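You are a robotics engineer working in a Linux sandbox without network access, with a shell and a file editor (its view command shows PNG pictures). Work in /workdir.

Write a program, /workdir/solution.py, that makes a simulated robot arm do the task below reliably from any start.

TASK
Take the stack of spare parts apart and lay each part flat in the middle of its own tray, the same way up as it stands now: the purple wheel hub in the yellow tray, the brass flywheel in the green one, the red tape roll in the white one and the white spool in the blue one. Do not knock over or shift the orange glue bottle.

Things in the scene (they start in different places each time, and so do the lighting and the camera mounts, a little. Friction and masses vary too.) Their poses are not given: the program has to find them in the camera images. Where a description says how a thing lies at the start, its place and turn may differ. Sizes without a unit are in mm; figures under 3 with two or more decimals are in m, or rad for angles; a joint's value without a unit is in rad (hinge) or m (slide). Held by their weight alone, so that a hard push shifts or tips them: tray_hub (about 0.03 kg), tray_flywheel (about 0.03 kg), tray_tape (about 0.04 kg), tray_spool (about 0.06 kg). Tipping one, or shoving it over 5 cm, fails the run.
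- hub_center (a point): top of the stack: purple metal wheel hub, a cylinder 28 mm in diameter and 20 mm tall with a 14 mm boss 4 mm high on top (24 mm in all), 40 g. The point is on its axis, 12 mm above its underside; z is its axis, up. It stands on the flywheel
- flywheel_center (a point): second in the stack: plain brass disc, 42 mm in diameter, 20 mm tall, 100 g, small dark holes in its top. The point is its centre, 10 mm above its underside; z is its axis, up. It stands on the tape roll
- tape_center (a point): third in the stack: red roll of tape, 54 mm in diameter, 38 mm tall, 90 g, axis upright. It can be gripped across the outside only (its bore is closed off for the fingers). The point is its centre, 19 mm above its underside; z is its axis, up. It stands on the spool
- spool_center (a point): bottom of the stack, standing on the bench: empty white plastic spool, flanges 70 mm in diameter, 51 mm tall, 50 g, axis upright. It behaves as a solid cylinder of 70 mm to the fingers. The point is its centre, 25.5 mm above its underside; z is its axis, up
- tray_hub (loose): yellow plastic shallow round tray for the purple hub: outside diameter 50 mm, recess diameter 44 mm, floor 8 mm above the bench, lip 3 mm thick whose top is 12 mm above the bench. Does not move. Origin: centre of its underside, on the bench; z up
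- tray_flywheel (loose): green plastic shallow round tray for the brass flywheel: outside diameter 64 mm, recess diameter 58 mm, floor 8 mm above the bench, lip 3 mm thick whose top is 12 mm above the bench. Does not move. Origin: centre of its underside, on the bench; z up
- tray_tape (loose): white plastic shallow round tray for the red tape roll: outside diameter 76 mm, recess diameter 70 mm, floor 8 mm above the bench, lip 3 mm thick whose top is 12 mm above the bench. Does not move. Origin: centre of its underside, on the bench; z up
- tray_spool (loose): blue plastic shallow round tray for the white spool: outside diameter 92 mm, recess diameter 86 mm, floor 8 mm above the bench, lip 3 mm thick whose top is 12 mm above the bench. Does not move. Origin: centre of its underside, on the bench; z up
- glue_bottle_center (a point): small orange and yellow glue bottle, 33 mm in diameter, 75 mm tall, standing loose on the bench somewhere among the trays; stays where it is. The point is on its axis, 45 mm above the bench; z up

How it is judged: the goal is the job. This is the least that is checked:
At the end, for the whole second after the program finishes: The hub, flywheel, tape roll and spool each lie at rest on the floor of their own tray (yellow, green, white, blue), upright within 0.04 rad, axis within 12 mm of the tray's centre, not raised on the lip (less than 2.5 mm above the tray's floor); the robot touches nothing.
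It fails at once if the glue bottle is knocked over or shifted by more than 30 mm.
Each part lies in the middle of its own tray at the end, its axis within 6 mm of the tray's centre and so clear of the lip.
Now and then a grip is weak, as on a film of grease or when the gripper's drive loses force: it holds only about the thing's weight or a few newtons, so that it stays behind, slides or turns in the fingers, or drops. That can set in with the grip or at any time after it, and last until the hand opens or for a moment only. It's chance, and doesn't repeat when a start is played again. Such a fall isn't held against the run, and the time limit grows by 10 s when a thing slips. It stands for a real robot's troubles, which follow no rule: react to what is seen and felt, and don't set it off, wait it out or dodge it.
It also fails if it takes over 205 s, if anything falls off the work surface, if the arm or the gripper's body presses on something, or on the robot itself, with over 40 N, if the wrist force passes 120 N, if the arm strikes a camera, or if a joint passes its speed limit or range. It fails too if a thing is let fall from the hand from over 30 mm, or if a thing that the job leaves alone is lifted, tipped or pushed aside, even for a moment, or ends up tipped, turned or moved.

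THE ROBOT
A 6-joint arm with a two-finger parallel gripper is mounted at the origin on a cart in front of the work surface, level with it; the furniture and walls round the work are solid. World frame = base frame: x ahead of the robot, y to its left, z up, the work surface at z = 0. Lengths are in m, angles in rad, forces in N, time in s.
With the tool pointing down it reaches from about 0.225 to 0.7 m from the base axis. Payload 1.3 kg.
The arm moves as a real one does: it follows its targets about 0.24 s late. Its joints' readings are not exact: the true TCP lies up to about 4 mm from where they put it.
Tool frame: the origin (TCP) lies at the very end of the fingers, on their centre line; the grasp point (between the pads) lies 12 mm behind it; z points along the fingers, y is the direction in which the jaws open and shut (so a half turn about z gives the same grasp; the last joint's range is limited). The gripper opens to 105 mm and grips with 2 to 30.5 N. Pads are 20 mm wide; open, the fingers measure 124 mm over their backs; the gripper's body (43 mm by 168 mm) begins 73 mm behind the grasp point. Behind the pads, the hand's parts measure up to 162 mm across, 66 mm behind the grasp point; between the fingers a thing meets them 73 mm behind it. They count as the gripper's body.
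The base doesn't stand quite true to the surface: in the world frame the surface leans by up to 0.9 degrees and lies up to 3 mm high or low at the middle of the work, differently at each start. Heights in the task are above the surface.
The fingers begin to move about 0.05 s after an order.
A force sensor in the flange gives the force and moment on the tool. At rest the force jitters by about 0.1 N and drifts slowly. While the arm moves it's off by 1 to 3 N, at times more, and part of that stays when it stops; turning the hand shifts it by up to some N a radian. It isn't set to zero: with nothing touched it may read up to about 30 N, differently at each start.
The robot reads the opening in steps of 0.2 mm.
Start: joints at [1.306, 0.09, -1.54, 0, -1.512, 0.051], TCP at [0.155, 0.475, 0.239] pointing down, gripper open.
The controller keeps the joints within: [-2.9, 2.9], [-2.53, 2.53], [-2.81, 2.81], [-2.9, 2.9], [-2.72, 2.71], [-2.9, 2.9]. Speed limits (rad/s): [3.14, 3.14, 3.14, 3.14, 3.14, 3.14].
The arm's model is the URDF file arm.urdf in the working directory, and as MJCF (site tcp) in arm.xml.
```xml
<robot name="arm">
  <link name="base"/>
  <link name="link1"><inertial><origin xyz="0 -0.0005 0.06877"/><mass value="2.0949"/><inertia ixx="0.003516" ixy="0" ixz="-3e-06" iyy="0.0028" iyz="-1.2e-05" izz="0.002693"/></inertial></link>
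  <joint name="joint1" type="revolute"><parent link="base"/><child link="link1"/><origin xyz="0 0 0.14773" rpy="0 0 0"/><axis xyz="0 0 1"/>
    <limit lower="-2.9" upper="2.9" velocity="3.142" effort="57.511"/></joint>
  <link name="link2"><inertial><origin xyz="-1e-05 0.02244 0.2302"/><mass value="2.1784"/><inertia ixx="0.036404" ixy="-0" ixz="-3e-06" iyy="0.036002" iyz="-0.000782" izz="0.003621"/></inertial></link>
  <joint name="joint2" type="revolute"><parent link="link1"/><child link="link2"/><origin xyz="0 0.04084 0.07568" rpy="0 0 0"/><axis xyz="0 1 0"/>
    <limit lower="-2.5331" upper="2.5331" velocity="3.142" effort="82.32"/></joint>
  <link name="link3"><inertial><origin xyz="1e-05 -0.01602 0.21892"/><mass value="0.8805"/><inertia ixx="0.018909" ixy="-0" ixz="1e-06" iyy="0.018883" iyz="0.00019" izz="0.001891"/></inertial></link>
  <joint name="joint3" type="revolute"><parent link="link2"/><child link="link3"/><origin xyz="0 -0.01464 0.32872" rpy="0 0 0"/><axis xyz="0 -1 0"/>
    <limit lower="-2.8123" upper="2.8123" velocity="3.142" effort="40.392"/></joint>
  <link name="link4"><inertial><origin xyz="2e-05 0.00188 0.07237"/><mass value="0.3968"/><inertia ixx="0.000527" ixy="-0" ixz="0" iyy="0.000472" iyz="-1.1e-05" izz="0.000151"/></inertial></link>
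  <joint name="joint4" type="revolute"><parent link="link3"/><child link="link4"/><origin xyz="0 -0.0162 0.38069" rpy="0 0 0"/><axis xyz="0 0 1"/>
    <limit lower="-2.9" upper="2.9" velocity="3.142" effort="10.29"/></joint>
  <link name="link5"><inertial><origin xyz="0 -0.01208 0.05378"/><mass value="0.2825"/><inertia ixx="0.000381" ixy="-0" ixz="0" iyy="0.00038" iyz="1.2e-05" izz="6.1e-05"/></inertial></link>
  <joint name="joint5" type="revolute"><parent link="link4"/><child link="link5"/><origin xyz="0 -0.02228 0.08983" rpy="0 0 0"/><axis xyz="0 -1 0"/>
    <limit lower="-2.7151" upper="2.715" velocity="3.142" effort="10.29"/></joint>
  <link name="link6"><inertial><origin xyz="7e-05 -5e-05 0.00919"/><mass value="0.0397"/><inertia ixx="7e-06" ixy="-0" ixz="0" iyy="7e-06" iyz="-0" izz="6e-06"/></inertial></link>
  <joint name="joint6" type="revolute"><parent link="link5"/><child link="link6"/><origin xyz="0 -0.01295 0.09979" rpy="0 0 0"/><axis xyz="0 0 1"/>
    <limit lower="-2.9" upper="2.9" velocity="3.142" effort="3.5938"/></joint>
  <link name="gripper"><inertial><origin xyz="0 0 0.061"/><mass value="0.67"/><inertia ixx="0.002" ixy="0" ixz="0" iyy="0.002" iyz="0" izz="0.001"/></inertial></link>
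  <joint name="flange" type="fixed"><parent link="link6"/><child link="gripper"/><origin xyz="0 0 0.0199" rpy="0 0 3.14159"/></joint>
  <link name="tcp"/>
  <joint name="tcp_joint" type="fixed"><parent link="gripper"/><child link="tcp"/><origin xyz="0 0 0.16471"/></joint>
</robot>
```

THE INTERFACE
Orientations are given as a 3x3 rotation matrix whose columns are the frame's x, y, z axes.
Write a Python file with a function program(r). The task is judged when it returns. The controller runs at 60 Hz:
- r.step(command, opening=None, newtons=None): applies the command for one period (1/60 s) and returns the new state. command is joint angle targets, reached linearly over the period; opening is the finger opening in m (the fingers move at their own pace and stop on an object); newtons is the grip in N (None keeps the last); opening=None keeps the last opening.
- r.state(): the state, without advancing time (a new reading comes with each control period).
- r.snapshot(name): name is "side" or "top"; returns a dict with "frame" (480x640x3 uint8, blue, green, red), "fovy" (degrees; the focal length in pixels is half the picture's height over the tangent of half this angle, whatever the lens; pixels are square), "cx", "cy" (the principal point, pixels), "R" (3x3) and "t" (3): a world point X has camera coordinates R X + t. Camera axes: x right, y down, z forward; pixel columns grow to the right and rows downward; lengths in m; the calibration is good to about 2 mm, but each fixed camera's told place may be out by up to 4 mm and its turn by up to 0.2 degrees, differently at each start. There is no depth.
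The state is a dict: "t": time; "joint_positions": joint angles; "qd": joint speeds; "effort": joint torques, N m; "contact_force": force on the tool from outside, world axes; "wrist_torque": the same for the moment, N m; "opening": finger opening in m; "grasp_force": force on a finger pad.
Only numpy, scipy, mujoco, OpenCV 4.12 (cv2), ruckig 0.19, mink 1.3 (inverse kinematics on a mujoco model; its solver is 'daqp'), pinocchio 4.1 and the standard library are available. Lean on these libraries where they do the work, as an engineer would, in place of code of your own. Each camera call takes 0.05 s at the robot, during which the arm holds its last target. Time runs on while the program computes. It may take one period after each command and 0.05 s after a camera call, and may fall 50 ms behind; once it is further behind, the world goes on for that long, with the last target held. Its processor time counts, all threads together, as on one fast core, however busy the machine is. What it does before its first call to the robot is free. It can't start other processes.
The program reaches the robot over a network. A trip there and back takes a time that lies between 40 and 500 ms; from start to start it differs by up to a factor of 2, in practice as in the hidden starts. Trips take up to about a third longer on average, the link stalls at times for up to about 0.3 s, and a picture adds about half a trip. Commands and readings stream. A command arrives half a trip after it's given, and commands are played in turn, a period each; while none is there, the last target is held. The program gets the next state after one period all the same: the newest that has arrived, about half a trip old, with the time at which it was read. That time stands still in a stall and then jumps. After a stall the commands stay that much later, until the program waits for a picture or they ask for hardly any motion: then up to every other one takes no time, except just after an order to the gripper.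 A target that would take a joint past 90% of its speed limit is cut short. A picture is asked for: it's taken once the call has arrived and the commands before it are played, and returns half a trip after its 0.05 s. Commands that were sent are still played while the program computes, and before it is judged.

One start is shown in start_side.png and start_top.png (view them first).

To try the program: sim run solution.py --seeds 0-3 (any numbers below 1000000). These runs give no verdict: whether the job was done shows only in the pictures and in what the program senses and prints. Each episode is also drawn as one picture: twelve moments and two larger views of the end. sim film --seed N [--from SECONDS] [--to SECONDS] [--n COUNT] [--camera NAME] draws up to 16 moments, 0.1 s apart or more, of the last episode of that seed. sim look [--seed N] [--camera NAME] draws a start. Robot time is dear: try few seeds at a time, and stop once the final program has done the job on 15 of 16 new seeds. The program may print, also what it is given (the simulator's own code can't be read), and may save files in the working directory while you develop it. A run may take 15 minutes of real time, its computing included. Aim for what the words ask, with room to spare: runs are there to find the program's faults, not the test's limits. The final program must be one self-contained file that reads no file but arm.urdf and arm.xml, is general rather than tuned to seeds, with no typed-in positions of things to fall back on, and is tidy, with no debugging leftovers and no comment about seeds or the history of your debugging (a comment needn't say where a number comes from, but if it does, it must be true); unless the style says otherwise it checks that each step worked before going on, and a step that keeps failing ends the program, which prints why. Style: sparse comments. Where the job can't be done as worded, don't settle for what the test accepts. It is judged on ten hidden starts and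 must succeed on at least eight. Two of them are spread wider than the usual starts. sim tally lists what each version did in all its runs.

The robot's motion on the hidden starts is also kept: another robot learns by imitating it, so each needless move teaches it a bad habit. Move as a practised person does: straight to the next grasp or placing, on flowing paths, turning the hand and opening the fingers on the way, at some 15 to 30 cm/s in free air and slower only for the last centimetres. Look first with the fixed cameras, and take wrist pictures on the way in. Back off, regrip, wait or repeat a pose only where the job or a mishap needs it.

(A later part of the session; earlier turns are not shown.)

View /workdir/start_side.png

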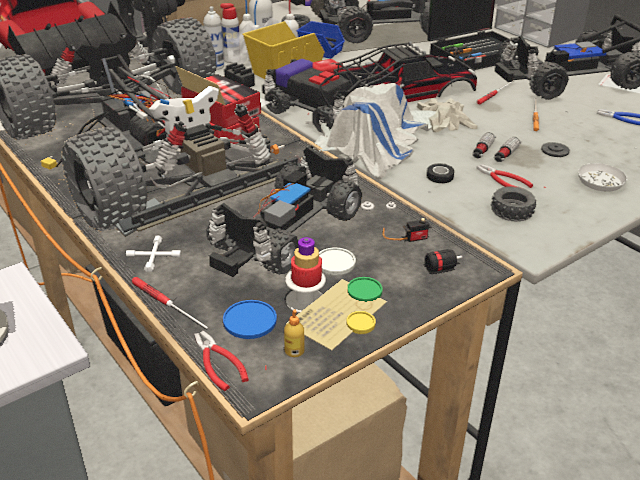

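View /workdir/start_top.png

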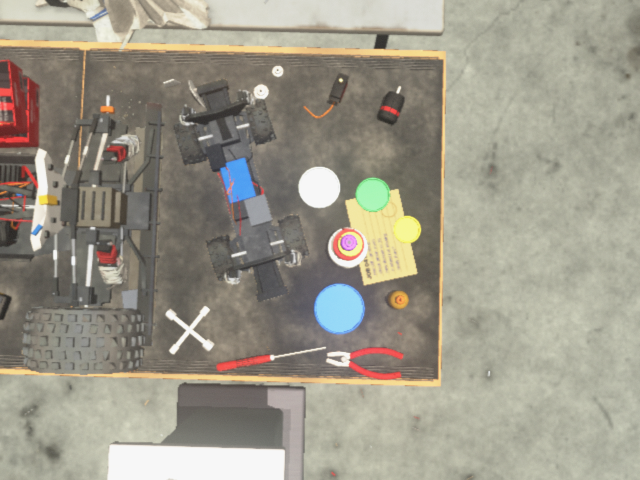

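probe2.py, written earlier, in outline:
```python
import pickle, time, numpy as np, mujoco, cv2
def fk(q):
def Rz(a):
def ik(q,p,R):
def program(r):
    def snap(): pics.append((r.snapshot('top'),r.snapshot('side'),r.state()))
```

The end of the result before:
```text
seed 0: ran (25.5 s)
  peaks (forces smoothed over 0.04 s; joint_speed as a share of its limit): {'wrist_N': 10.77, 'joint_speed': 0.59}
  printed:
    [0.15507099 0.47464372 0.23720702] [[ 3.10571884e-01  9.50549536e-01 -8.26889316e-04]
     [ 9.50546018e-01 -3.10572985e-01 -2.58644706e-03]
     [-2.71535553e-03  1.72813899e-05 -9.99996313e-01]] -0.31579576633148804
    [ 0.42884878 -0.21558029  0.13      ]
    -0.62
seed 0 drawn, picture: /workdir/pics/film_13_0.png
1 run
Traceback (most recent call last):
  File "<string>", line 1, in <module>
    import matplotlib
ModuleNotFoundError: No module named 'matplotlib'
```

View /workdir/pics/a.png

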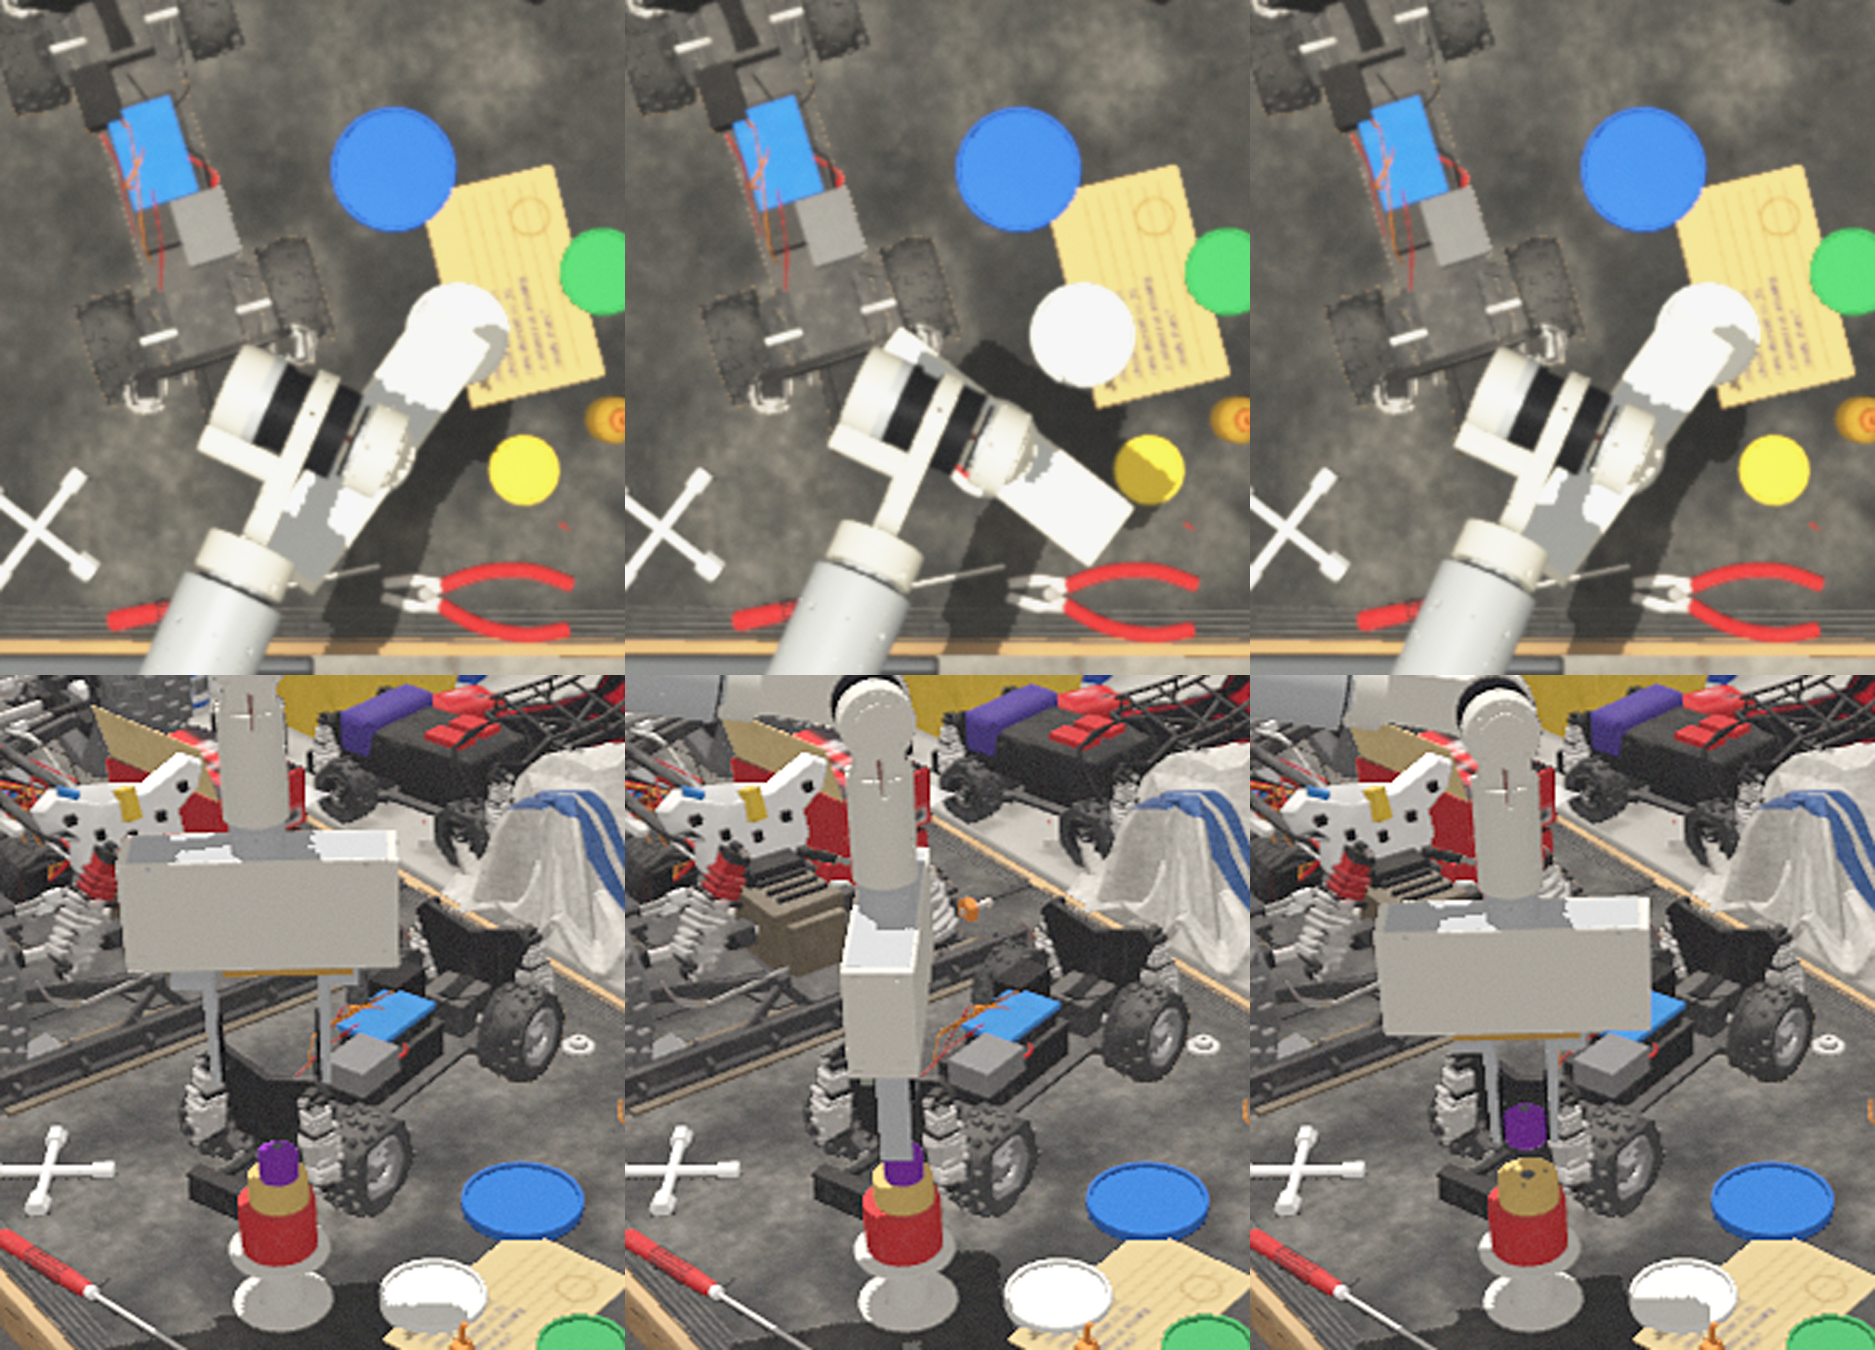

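```bash
cd /workdir; cat > an.py <<'E'
import pickle,numpy as np,cv2
from probe2 import fk
np.set_printoptions(precision=1,suppress=True,linewidth=200)
log,pics=pickle.load(open('data/p2.pkl','rb'))
for i,(q,s,op) in enumerate(log):
    if i%10==0 or (len(log)-480<i and i%4==0): print(i,round(s['t'],2),fk(q)[0]*1e3,(fk(s['joint_positions'])[0]-fk(q)[0])*1e3,s['contact_force']-log[0][1]['contact_force'],op,round(s['opening']*1e3,1),round(s['grasp_force'],1))
def proj(c,X):
    f=240/np.tan(np.radians(c['fovy'])/2); p=X@np.array(c['R']).T+c['t']; return p[...,:2]/p[...,2:]*f+[c['cx'],c['cy']]
rows=[[],[]]
for i in (1,2,3):
    p,R=fk(pics[i][2]['joint_positions'])
    for k in (0,1):
        c=pics[i][k]; im=cv2.resize(c['frame'],None,fx=5,fy=5,interpolation=cv2.INTER_CUBIC)
        for x in(-.0215,.0215):
            for y in(-.084,.084):
                for z in(-.085,-.155,0):
                    u=proj(c,p+R@[x,y*(z<0),z]); cv2.circle(im,tuple(((u+.5)*5).astype(int)),3,(0,0,255),-1)
        u,v=(proj(c,p+R@[0,0,-.09])*5).astype(int)
        rows[k].append(im[v-350:v+350,u-350:u+350])
cv2.imwrite('pics/a.png',np.vstack([np.hstack(x) for x in rows]))
E
python an.py
```

View /workdir/pics/a.png

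View /workdir/pics/film_13_0.png

```text
0 0.78 [155.1 474.6 237.2] [-0. -0. -0.] [0. 0. 0.] None 105.2 0.0
10 0.93 [156.2 472.1 237.7] [-1.2  2.5 -0.5] [ 0.2 -0.2 -0.1] None 105.2 0.0
20 1.12 [162.2 459.5 240.2] [-7.1 15.2 -3. ] [ 0.1 -0.   0. ] None 105.2 0.0
30 1.23 [174.8 432.5 245.4] [-19.6  42.3  -7.8] [ 0.2 -0.4 -0.3] None 105.2 0.0
40 1.44 [194.  391.3 253.4] [-36.9  78.5 -14.9] [-0.2  0.1 -0.4] None 105.2 0.0
50 1.62 [218.3 339.2 263.5] [-53.2 114.4 -22.1] [-0.3  0.7  0.2] None 105.2 0.0
60 1.75 [245.3 281.5 274.7] [-69.4 150.3 -28.9] [ 0.2  1.2 -0.7] None 105.2 0.0
70 1.94 [271.9 224.4 285.8] [-73.6 161.6 -30.7] [ 1.2  0.5 -0.5] None 105.2 0.0
80 2.12 [295.4 174.1 295.6] [-69.6 155.8 -29.2] [-0.3  0.4 -0.1] None 105.2 0.0
90 2.24 [313.4 135.6 303.1] [-68.8 155.4 -29. ] [ 1.  -0.5  0.3] None 105.2 0.0
100 2.43 [324.6 111.6 307.8] [-50.1 116.1 -21.5] [ 1.3  0.1 -0.8] None 105.2 0.0
110 2.62 [329.3 101.4 309.7] [-32.7  75.8 -14.3] [ 1.4 -0.7 -0.1] None 105.2 0.0
120 2.74 [330. 100. 310.] [-23.8  52.3 -12.3] [ 1.6  0.5 -1.2] 0.06 105.2 0.0
130 2.95 [330.5  98.4 309.4] [-10.5  21.   -4.9] [ 1.8 -0.3  0.3] 0.06 105.2 0.0
140 3.12 [333.1  90.1 306.2] [-7.4 16.   2.5] [ 1.8 -0.6 -0.3] 0.06 104.7 0.0
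150 3.24 [338.7  72.2 299.4] [-10.7  30.1  10.3] [ 1.4 -0.3  0.1] 0.06 84.1 0.0
160 3.41 [347.5  44.  288.7] [-17.9  55.2  20.6] [ 0.8 -0.3 -0.1] 0.06 61.3 0.0
170 3.6 [359.1   7.2 274.7] [-25.6  84.4  34.1] [ 1.   0.1 -0.3] 0.06 60.0 0.0
180 3.77 [372.4 -35.5 258.5] [-33.9 111.3  43.9] [ 1.6 -0.3  0.5] 0.06 60.0 0.0
190 3.88 [386.4 -80.1 241.5] [-42.5 139.5  54.5] [ 2.2 -0.2  0.1] 0.06 60.0 0.0
200 4.07 [ 399.8 -122.8  225.3] [-44.3 147.6  57.6] [ 1.8 -0.4  1.5] 0.06 60.0 0.0
210 4.23 [ 411.3 -159.6  211.3] [-43.1 145.7  56.9] [ 2.1 -1.2  0.8] 0.06 60.0 0.0
220 4.46 [ 420.1 -187.8  200.6] [-35.5 116.3  42.6] [ 3.   0.  -0.3] 0.06 60.0 0.0
230 4.57 [ 425.8 -205.7  193.8] [-32.6 106.7  39.1] [ 3.1 -0.4 -0.3] 0.06 60.0 0.0
240 4.78 [ 428.3 -214.   190.6] [-20.4  65.4  23.4] [ 2.2 -1.2 -0.2] 0.06 60.0 0.0
250 4.92 [ 428.8 -215.6  190. ] [-13.8  42.5  14.6] [ 3.4 -0.7  0.4] 0.06 60.0 0.0
260 5.11 [ 428.8 -215.6  190. ] [-6.3 17.7  5.3] [ 2.2 -1.2 -0.2] 0.06 60.0 0.0
270 5.26 [ 428.8 -215.6  190. ] [-2.6  7.1  2. ] [ 3.1 -1.4  0.3] 0.06 60.0 0.0
280 5.44 [ 428.8 -215.6  190. ] [-0.7  2.   0.5] [ 2.5 -0.9  0.5] 0.06 60.0 0.0
290 5.61 [ 428.8 -215.6  190. ] [-0.2  0.7  0.2] [ 3.  -0.6  0.3] 0.06 60.0 0.0
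300 6.61 [ 428.8 -215.6  189.7] [-0.   0.   0.3] [ 3.2 -0.4 -0.3] None 60.0 0.0
310 6.79 [ 428.8 -215.6  187.3] [-0.  -0.   2.7] [ 3.1 -0.6  0.1] None 60.0 0.0
320 6.95 [ 428.8 -215.6  182.3] [-0.  -0.   7.7] [ 2.7 -0.6  0.4] None 60.0 0.0
330 7.13 [ 428.8 -215.6  174.9] [ 0.5 -0.2 14.8] [ 2.1 -0.4  0.5] None 60.0 0.0
340 7.29 [ 428.8 -215.6  166.7] [ 1.9 -0.8 22.4] [ 1.  -0.3  0. ] None 60.0 0.0
350 7.41 [ 428.8 -215.6  159.1] [ 2.3 -1.  27.4] [-0.1  0.3  0.7] None 60.0 0.0
360 7.63 [ 428.8 -215.6  153.5] [ 2.4 -1.  23.9] [-3.5 -0.1  0.4] None 60.0 0.0
370 7.78 [ 428.8 -215.6  150.6] [ 2.4 -1.  19.7] [-5.4 -0.2  0.1] None 60.0 0.0
380 7.93 [ 428.8 -215.6  150. ] [ 2.4 -1.  13.7] [-8.  -0.9  1. ] None 60.0 0.0
390 8.07 [ 428.8 -215.6  150. ] [ 2.3 -1.   8.8] [-9.2 -2.6  0.3] None 60.0 0.0
400 8.3 [ 428.8 -215.6  150. ] [ 2.3 -1.   4.4] [-10.   -4.8   0.5] None 60.0 0.0
410 8.45 [ 428.8 -215.6  150. ] [ 1.7 -0.8  2.6] [-10.6  -4.8   1. ] None 60.0 0.0
420 8.62 [ 428.8 -215.6  150. ] [ 0.6 -0.3  0.9] [-10.4  -5.5   0.3] None 60.0 0.0
430 9.67 [ 428.8 -215.6  150. ] [ 0. -0.  0.] [-10.9  -5.4   0.5] None 60.0 0.0
440 9.86 [ 428.8 -215.6  150. ] [ 0. -0.  0.] [-10.9  -5.2   0.4] None 60.0 0.0
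450 10.04 [ 428.8 -215.6  150. ] [-0. -0.  0.] [-10.7  -5.3   0.8] None 60.0 0.0
460 10.21 [ 428.8 -215.6  150. ] [-0. -0.  0.] [-10.6  -4.8   0.3] None 60.0 0.0
470 10.38 [ 428.8 -215.6  150. ] [ 0. -0.  0.] [-9.8 -3.9  0.3] None 60.0 0.0
480 10.52 [ 428.8 -215.6  150. ] [-0. -0.  0.] [-8.6 -3.   0.5] None 60.0 0.0
490 10.7 [ 428.8 -215.6  150. ] [-0. -0.  0.] [-5.6 -1.6  1.5] None 60.0 0.0
500 10.88 [ 428.8 -215.6  150. ] [-0. -0.  0.] [-3.7 -0.6  0.4] None 60.0 0.0
510 11.04 [ 428.8 -215.6  150. ] [-0. -0.  0.] [-0.4 -0.5  0.8] None 60.0 0.0
520 11.2 [ 428.8 -215.6  150. ] [-0. -0.  0.] [0.9 0.1 0.1] None 60.0 0.0
530 11.38 [ 428.8 -215.6  150. ] [-0. -0.  0.] [ 2.5 -1.4  0.3] None 60.0 0.0
540 11.53 [ 428.8 -215.6  150. ] [-0. -0. -0.] [ 2.8 -1.2  0.8] None 60.0 0.0
550 11.63 [ 428.8 -215.6  150. ] [-0. -0.  0.] [ 2.9 -1.4  1. ] None 60.0 0.0
560 12.69 [ 428.8 -215.6  149. ] [-0.1 -0.1  1. ] [ 3.3 -1.2  0.4] None 60.0 0.0
570 12.88 [ 428.8 -215.6  143.3] [-0.1 -0.1  6.7] [ 3.5 -1.1  0.5] None 60.0 0.0
580 13.01 [ 428.8 -215.6  133.1] [ 0.  -0.2 16.9] [ 3.7 -1.3  0.5] None 60.0 0.0
590 13.22 [ 428.8 -215.6  122.5] [ 0.  -0.2 24.8] [ 2.9 -1.6  0.6] None 60.0 0.0
600 13.33 [ 428.8 -215.6  115.7] [ 0.  -0.2 28.1] [ 2.7 -1.1  0.5] None 60.0 0.0
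610 13.54 [ 428.8 -215.6  114. ] [-0.  -0.1 18.9] [ 2.9 -0.8  0.4] None 60.0 0.0
612 13.57 [ 428.8 -215.6  114. ] [-0.1 -0.1 16.9] [ 3.2 -1.5  0.2] None 60.0 0.0
616 13.62 [ 428.8 -215.6  114. ] [-0.1 -0.1 13.9] [ 2.8 -1.4  0. ] None 60.0 0.0
620 13.68 [ 428.8 -215.6  114. ] [-0.2 -0.1 11.2] [ 3.1 -0.9  0.6] None 60.0 0.0
624 13.77 [ 428.8 -215.6  114. ] [-0.2 -0.1  7. ] [ 2.9 -1.1  0.9] None 60.0 0.0
628 13.83 [ 428.8 -215.6  114. ] [-0.2 -0.1  4.6] [ 2.5 -1.4  0.4] None 60.0 0.0
630 13.87 [ 428.8 -215.6  114. ] [-0.2 -0.1  3.7] [ 2.6 -1.1  0.8] None 60.0 0.0
632 13.9 [ 428.8 -215.6  114. ] [-0.2 -0.1  2.9] [ 2.6 -1.1  0.7] None 60.0 0.0
636 13.98 [ 428.8 -215.6  114. ] [-0.1 -0.1  1.6] [ 2.7 -1.   1. ] None 60.0 0.0
640 14.05 [ 428.8 -215.6  114. ] [-0.1 -0.1  1. ] [ 2.6 -0.8  0.5] None 60.0 0.0
644 14.12 [ 428.8 -215.6  114. ] [-0.  -0.1  0.7] [ 3.1 -1.4  0.7] None 60.0 0.0
648 14.14 [ 428.8 -215.6  114. ] [-0.  -0.1  0.6] [ 3.  -1.   0.2] None 60.0 0.0
650 14.18 [ 428.8 -215.6  114. ] [ 0.  -0.1  0.5] [ 2.8 -0.8  0.6] None 60.0 0.0
652 15.03 [ 428.8 -215.6  114. ] [-0.1 -0.1  0. ] [ 3.  -1.3  0.6] 0.0 60.0 0.0
656 15.12 [ 428.8 -215.6  114. ] [-0.1 -0.1  0. ] [ 2.8 -1.1  0.6] 0.0 60.0 0.0
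660 15.18 [ 428.8 -215.6  114. ] [-0.1 -0.1  0. ] [ 2.8 -1.   0.6] 0.0 60.0 0.0
664 15.25 [ 428.8 -215.6  114. ] [-0.1 -0.1  0. ] [ 2.9 -1.   0.8] 0.0 60.0 0.0
668 15.33 [ 428.8 -215.6  114. ] [-0.1 -0.1  0. ] [ 3.1 -1.   0.6] 0.0 60.0 0.0
670 15.37 [ 428.8 -215.6  114. ] [-0.1 -0.1  0. ] [ 2.7 -0.9  0.3] 0.0 58.3 0.0
672 15.39 [ 428.8 -215.6  114. ] [-0.1 -0.1  0. ] [ 2.8 -1.2  0.5] 0.0 55.1 0.0
676 15.46 [ 428.8 -215.6  114. ] [-0.1 -0.1  0. ] [ 3.1 -1.   0.8] 0.0 42.4 0.0
680 15.51 [ 428.8 -215.6  114. ] [-0.1 -0.1  0. ] [ 2.9 -1.3  0.4] 0.0 31.5 0.0
684 15.57 [ 428.8 -215.6  114. ] [-0.1 -0.1  0. ] [ 2.9 -1.3  1. ] 0.0 27.5 15.0
688 15.62 [ 428.8 -215.6  114. ] [-0.1 -0.1  0. ] [ 3.  -1.3  0.8] 0.0 27.5 15.0
690 15.65 [ 428.8 -215.6  114. ] [-0.1 -0.1  0. ] [ 3.1 -1.4  0.5] 0.0 27.5 15.0
692 15.68 [ 428.8 -215.6  114. ] [-0.1 -0.1  0. ] [ 3.3 -1.1  0.6] 0.0 27.5 15.0
696 15.78 [ 428.8 -215.6  114. ] [-0.1 -0.1  0. ] [ 3.2 -1.2  0.6] 0.0 27.5 15.0
700 15.87 [ 428.8 -215.6  114. ] [-0.1 -0.1  0. ] [ 2.8 -1.   0.6] 0.0 27.5 15.0
704 15.9 [ 428.8 -215.6  114. ] [-0.1 -0.1  0. ] [ 3.1 -1.3  0.5] 0.0 27.5 15.0
708 15.97 [ 428.8 -215.6  114. ] [-0.1 -0.1  0. ] [ 3.  -1.1  0.5] 0.0 27.5 15.0
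710 16.03 [ 428.8 -215.6  114. ] [-0.1 -0.1  0. ] [ 3.  -1.3  0.7] 0.0 27.5 15.0
712 16.07 [ 428.8 -215.6  114. ] [-0.1 -0.1  0. ] [ 3.1 -1.4  0.3] 0.0 27.5 15.0
716 16.13 [ 428.8 -215.6  114. ] [-0.1 -0.1  0. ] [ 2.8 -1.3  0.6] 0.0 27.5 15.0
720 16.2 [ 428.8 -215.6  114. ] [-0.1 -0.1  0. ] [ 3.  -1.3  0.4] 0.0 27.5 15.0
724 16.21 [ 428.8 -215.6  114. ] [-0.1 -0.1  0. ] [ 2.7 -1.2  0.5] 0.0 27.5 15.0
728 16.26 [ 428.8 -215.6  114. ] [-0.1 -0.1  0. ] [ 3.1 -1.   0.5] 0.0 27.5 15.0
730 16.29 [ 428.8 -215.6  114. ] [-0.1 -0.1  0. ] [ 2.8 -1.2  0.5] 0.0 27.5 15.0
732 16.4 [ 428.8 -215.6  114. ] [-0.1 -0.1  0. ] [ 2.8 -1.3  0.4] 0.0 27.5 15.0
736 16.4 [ 428.8 -215.6  114. ] [-0.1 -0.1  0. ] [ 2.8 -1.3  0.4] 0.0 27.5 15.0
740 16.51 [ 428.8 -215.6  114. ] [-0.1 -0.1  0. ] [ 2.8 -1.1  0.4] 0.0 27.5 15.0
744 17.41 [ 428.8 -215.6  114.1] [-0.1 -0.1 -0.1] [ 3.3 -1.1  0.4] None 27.5 15.0
748 17.51 [ 428.8 -215.6  114.7] [-0.1 -0.1 -0.7] [ 3.  -1.5  0.6] None 27.5 15.0
750 17.54 [ 428.8 -215.6  115.5] [-0.1 -0.1 -1.5] [ 3.1 -1.2  1.1] None 27.5 15.0
752 17.57 [ 428.8 -215.6  116.5] [-0.1 -0.1 -2.5] [ 2.9 -1.1  0.1] None 27.5 15.0
756 17.63 [ 428.8 -215.6  119.4] [-0.1 -0.1 -5.4] [ 3.  -1.1  0.4] None 27.5 15.0
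760 17.72 [ 428.8 -215.6  123.3] [-0.1 -0.1 -9.3] [ 2.7 -0.6  0.3] None 27.5 15.0
764 17.79 [ 428.8 -215.6  127.8] [ -0.1  -0.1 -13.8] [ 2.9 -1.2  0.3] None 27.5 15.0
768 17.86 [ 428.8 -215.6  132.5] [ -0.1  -0.1 -18.5] [ 3.1 -1.   0.2] None 27.5 15.0
770 17.86 [ 428.8 -215.6  134.7] [ -0.1  -0.1 -20.7] [ 3.1 -1.   0.2] None 27.5 15.0
772 17.87 [ 428.8 -215.6  136.7] [ -0.1  -0.1 -22.7] [ 3.  -1.5  0.7] None 27.5 15.0
776 17.93 [ 428.8 -215.6  140.2] [ -0.2  -0.  -26.2] [ 3.2 -1.1  0.9] None 27.5 15.0
780 18.04 [ 428.8 -215.6  142.5] [ -1.8   0.7 -28.5] [ 3.5 -1.2  0.3] None 27.5 15.0
784 18.12 [ 428.8 -215.6  143.7] [ -2.7   1.  -28. ] [ 3.  -1.  -0.9] None 27.5 15.0
788 18.17 [ 428.8 -215.6  144. ] [ -2.5   0.9 -26. ] [ 3.1 -1.  -1.3] None 27.5 15.0
790 18.18 [ 428.8 -215.6  144. ] [ -2.3   0.9 -24.9] [ 2.7 -1.7 -1.4] None 27.5 15.0
792 18.22 [ 428.8 -215.6  144. ] [ -1.9   0.7 -22.4] [ 2.6 -1.9 -0.9] None 27.5 15.0
796 18.32 [ 428.8 -215.6  144. ] [ -0.8   0.2 -14.7] [ 3.1 -1.4 -0.6] None 27.5 15.0
800 18.38 [ 428.8 -215.6  144. ] [ -0.4   0.  -10.7] [ 3.1 -0.7  0.1] None 27.5 15.0
804 18.38 [ 428.8 -215.6  144. ] [ -0.4   0.  -10.7] [ 3.1 -0.7  0.1] None 27.5 15.0
808 18.52 [ 428.8 -215.6  144. ] [-0.  -0.1 -4.3] [ 2.9 -1.2 -0.6] None 27.5 15.0
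810 18.55 [ 428.8 -215.6  144. ] [-0.  -0.1 -3.4] [ 3.  -0.9 -0.4] None 27.5 15.0
812 18.58 [ 428.8 -215.6  144. ] [-0.  -0.1 -2.7] [ 3.  -1.2 -0.5] None 27.5 15.0
816 18.62 [ 428.8 -215.6  144. ] [-0.1 -0.1 -2. ] [ 2.8 -0.8 -1.4] None 27.5 15.0
820 18.73 [ 428.8 -215.6  144. ] [-0.1 -0.1 -1. ] [ 2.8 -0.9 -0.9] None 27.5 15.0
824 18.79 [ 428.8 -215.6  144. ] [-0.1 -0.1 -0.7] [ 3.1 -1.2 -0.9] None 27.5 15.0
828 18.83 [ 428.8 -215.6  144. ] [-0.1 -0.1 -0.5] [ 2.8 -0.8 -0.7] None 27.5 15.0
830 19.68 [ 428.8 -215.6  144. ] [0. 0. 0.] [ 3.1 -1.1 -0.9] None 27.5 15.0
832 19.72 [ 428.8 -215.6  143.9] [0.  0.  0.1] [ 3.  -1.1 -0.5] None 27.5 15.0
836 19.77 [ 428.8 -215.6  143.3] [0.  0.  0.7] [ 3.3 -1.1 -0.9] None 27.5 15.0
840 19.82 [ 428.8 -215.6  141.5] [0.  0.  2.5] [ 3.  -1.1 -0.9] None 27.5 15.0
844 19.87 [ 428.8 -215.6  138.6] [0.  0.  5.4] [ 3.2 -1.5 -0.7] None 27.5 15.0
848 19.98 [ 428.8 -215.6  134.7] [0.  0.  9.3] [ 3.1 -1.4 -1. ] None 27.5 15.0
850 20.01 [ 428.8 -215.6  132.5] [ 0.   0.  11.5] [ 2.9 -1.1 -1.1] None 27.5 15.0
852 20.03 [ 428.8 -215.6  130.2] [ 0.   0.  13.8] [ 3.3 -1.3 -0.9] None 27.5 15.0
856 20.1 [ 428.8 -215.6  125.5] [ 0.   0.  18.5] [ 2.9 -1.2 -0.7] None 27.5 15.0
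860 20.17 [ 428.8 -215.6  121.3] [ 0.   0.  22.8] [ 3.  -1.1 -0.7] None 27.5 15.0
864 20.24 [ 428.8 -215.6  117.8] [ 0.8 -0.3 26.2] [ 2.7 -1.2 -0.6] None 27.5 15.0
868 20.31 [ 428.8 -215.6  115.5] [ 1.9 -0.8 28.4] [ 2.9 -0.8 -0.3] None 27.5 15.0
870 20.34 [ 428.8 -215.6  114.7] [ 2.2 -0.9 28.5] [ 3.2 -1.5 -0.1] None 27.5 15.0
872 20.38 [ 428.8 -215.6  114.3] [ 2.3 -1.  27.9] [ 3.2 -1.5  0.2] None 27.5 15.0
876 20.44 [ 428.8 -215.6  114. ] [ 2.  -0.8 24.4] [ 3.4 -0.7  0.4] None 27.5 15.0
880 20.51 [ 428.8 -215.6  114. ] [ 1.3 -0.5 19.8] [ 2.9 -1.2 -0.2] None 27.5 15.0
884 20.58 [ 428.8 -215.6  114. ] [ 0.8 -0.3 14.9] [ 3.3 -0.9  0.2] None 27.5 15.0
888 20.65 [ 428.8 -215.6  114. ] [ 0.5 -0.2 11. ] [ 3.4 -1.3 -0. ] None 27.5 15.0
890 20.68 [ 428.8 -215.6  114. ] [ 0.4 -0.1  9.2] [ 3.4 -1.4 -0.2] None 27.5 15.0
892 20.72 [ 428.8 -215.6  114. ] [ 0.3 -0.1  7.5] [ 3.  -1.2 -0.2] None 27.5 15.0
896 20.78 [ 428.8 -215.6  114. ] [0.1 0.  4.8] [ 2.5 -1.4  0. ] None 27.5 15.0
900 20.85 [ 428.8 -215.6  114. ] [0.  0.  2.9] [ 2.9 -1.5  0.5] None 27.5 15.0
904 20.89 [ 428.8 -215.6  114. ] [0.  0.  2.2] [ 3.  -1.6 -0. ] None 27.5 15.0
908 20.96 [ 428.8 -215.6  114. ] [0.  0.  1.3] [ 3.2 -1.2  0.1] None 27.5 15.0
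910 21.02 [ 428.8 -215.6  114. ] [0.1 0.  0.9] [ 2.7 -0.9  0.3] None 27.5 15.0
912 21.05 [ 428.8 -215.6  114. ] [0.1 0.  0.7] [ 2.9 -1.2  0.2] None 27.5 15.0
916 21.06 [ 428.8 -215.6  114. ] [ 0.1 -0.   0.7] [ 2.9 -1.3  0.2] None 27.5 15.0
920 21.12 [ 428.8 -215.6  114. ] [ 0.1 -0.   0.5] [ 2.8 -1.2  0.1] None 27.5 15.0
924 21.2 [ 428.8 -215.6  113.9] [ 0.1 -0.   0.4] [ 3.  -0.9  0.3] None 27.5 15.0
928 21.27 [ 428.8 -215.6  113.8] [0.1 0.  0.4] [ 3.1 -0.9  0.3] None 27.5 15.0
930 21.34 [ 428.8 -215.6  113.7] [0.1 0.  0.4] [ 3.  -1.2  0.3] None 27.5 15.0
932 21.38 [ 428.8 -215.6  113.6] [0.1 0.  0.5] [ 2.9 -1.2  0.7] None 27.5 15.0
936 21.44 [ 428.8 -215.6  113.3] [0.1 0.  0.8] [ 2.9 -0.9  0.5] None 27.5 15.0
940 21.51 [ 428.8 -215.6  112.8] [0.1 0.1 1.2] [ 2.8 -0.8  0.2] None 27.5 15.0
944 21.57 [ 428.8 -215.6  112.4] [0.1 0.1 1.6] [ 3.2 -0.9  0.3] None 27.5 15.0
948 21.61 [ 428.8 -215.6  111.9] [0.1 0.1 2.1] [ 2.8 -0.9  0.2] None 27.5 15.0
950 21.64 [ 428.8 -215.6  111.6] [0.1 0.1 2.4] [ 2.9 -0.9  0.3] None 27.5 15.0
952 21.68 [ 428.8 -215.6  111.4] [0.1 0.  2.6] [ 2.9 -1.2  0.3] None 27.5 15.0
956 21.77 [ 428.8 -215.6  110.9] [ 0.2 -0.   3.1] [ 2.9 -0.9  1.2] None 27.5 15.0
960 21.84 [ 428.8 -215.6  110.6] [ 0.4 -0.1  3.4] [ 2.9 -0.7  2.2] None 27.5 15.0
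964 21.9 [ 428.8 -215.6  110.3] [ 0.5 -0.1  3.7] [ 2.4 -0.7  2.9] None 27.5 15.0
968 21.97 [ 428.8 -215.6  110.1] [ 0.7 -0.2  3.9] [ 2.4 -0.7  4.3] None 27.5 15.0
970 22.0 [ 428.8 -215.6  110.1] [ 0.8 -0.3  3.9] [ 1.8 -0.5  5.5] None 27.5 15.0
972 22.03 [ 428.8 -215.6  110. ] [ 0.9 -0.3  3.9] [ 2.  -0.4  6.2] None 27.5 15.0
976 22.11 [ 428.8 -215.6  110. ] [ 1.1 -0.4  4. ] [ 1.8 -0.5  7.2] None 27.5 15.0
980 22.15 [ 428.8 -215.6  110. ] [ 1.2 -0.5  3.9] [ 1.3 -0.2  7.6] None 27.5 15.0
984 22.15 [ 428.8 -215.6  110. ] [ 1.2 -0.5  3.9] [ 1.3 -0.2  7.6] None 27.5 15.0
988 22.15 [ 428.8 -215.6  110. ] [ 1.2 -0.5  3.9] [ 1.3 -0.2  7.6] None 27.5 15.0
990 22.15 [ 428.8 -215.6  110. ] [ 1.2 -0.5  3.9] [ 1.3 -0.2  7.6] None 27.5 15.0
992 22.34 [ 428.8 -215.6  110. ] [ 1.8 -0.7  3.9] [ 1.6 -0.1  9.5] None 27.5 15.0
996 22.41 [ 428.8 -215.6  110. ] [ 1.9 -0.8  3.9] [ 1.5 -0.1  9.9] None 27.5 15.0
1000 22.48 [ 428.8 -215.6  110. ] [ 2.  -0.8  3.9] [ 1.6 -0.1 10.1] None 27.5 15.0
1004 22.56 [ 428.8 -215.6  110. ] [ 2.  -0.8  3.9] [ 1.  -0.3 10.3] None 27.5 15.0
1008 22.63 [ 428.8 -215.6  110. ] [ 2.1 -0.9  3.9] [ 1.1 -0.1 10.1] None 27.5 15.0
1010 22.67 [ 428.8 -215.6  110. ] [ 2.1 -0.9  3.9] [ 0.6 -0.4 10.4] None 27.5 15.0
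1012 22.7 [ 428.8 -215.6  110. ] [ 2.1 -0.9  3.9] [ 0.9  0.1 10.2] None 27.5 15.0
1016 22.76 [ 428.8 -215.6  110. ] [ 2.1 -0.9  3.9] [ 0.6  0.1 10.5] None 27.5 15.0
1020 22.84 [ 428.8 -215.6  110. ] [ 2.1 -0.9  3.9] [ 1.1 -0.2 10.3] 0.06 27.5 15.0
1024 22.91 [ 428.8 -215.6  110. ] [ 2.1 -0.9  3.9] [ 0.8  0.2 10.2] 0.06 27.5 15.0
1028 22.98 [ 428.8 -215.6  110. ] [ 2.1 -0.8  3.9] [ 1.2  0.3 10.5] 0.06 27.5 15.0
1030 23.01 [ 428.8 -215.6  110. ] [ 2.1 -0.9  3.9] [ 0.9  0.2 10.5] 0.06 27.5 15.0
1032 23.03 [ 428.8 -215.6  110. ] [ 2.1 -0.9  3.9] [ 0.9 -0.  10.4] 0.06 27.5 15.0
1036 23.1 [ 428.8 -215.6  110. ] [ 2.1 -0.9  3.9] [ 1.   0.1 10.3] 0.06 27.5 15.0
1040 23.17 [ 428.8 -215.6  110. ] [ 2.1 -0.9  3.7] [ 3.5 -1.   2. ] 0.06 28.5 0.0
1044 23.24 [ 428.8 -215.6  110. ] [ 2.4 -1.   3. ] [ 4.9 -2.1 10.5] 0.06 39.9 4.6
1048 23.31 [ 428.8 -215.6  110. ] [ 2.2 -0.9  2.8] [ 4.1 -1.3  7. ] 0.06 53.3 2.5
1050 23.33 [ 428.8 -215.6  110. ] [ 1.5 -0.6  1.8] [ 2.5 -0.4 -0.2] 0.06 56.0 0.0
1052 23.36 [ 428.8 -215.6  110. ] [ 1.2 -0.4  1.3] [ 3.7 -1.4  4.2] 0.06 57.5 1.9
1056 23.43 [ 428.8 -215.6  110. ] [ 1.1 -0.4  1. ] [ 3.9 -1.5  3.9] 0.06 59.5 1.3
1060 23.48 [ 428.8 -215.6  110. ] [ 1.  -0.4  0.8] [ 3.6 -1.7  4.1] 0.06 59.8 1.5
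1064 23.54 [ 428.8 -215.6  110. ] [ 1.  -0.4  0.8] [ 3.2 -0.9  5. ] 0.06 60.0 1.8
1068 23.61 [ 428.8 -215.6  110. ] [ 0.8 -0.3  0.6] [ 3.5 -1.2  4.2] 0.06 60.0 1.5
1070 23.64 [ 428.8 -215.6  110. ] [ 0.7 -0.2  0.5] [ 3.2 -1.2  4.7] 0.06 60.0 1.7
1072 23.67 [ 428.8 -215.6  110. ] [ 0.6 -0.2  0.5] [ 3.  -1.1  4.3] 0.06 60.0 1.8
1076 23.73 [ 428.8 -215.6  110. ] [ 0.5 -0.1  0.4] [ 3.2 -1.2  4.7] 0.06 60.0 1.7
1080 23.81 [ 428.8 -215.6  110. ] [ 0.3 -0.1  0.3] [ 3.2 -0.9  4.9] 0.06 60.0 1.7
1084 23.9 [ 428.8 -215.6  110. ] [ 0.3 -0.   0.2] [ 3.5 -0.8  5.1] 0.06 60.0 1.9
```

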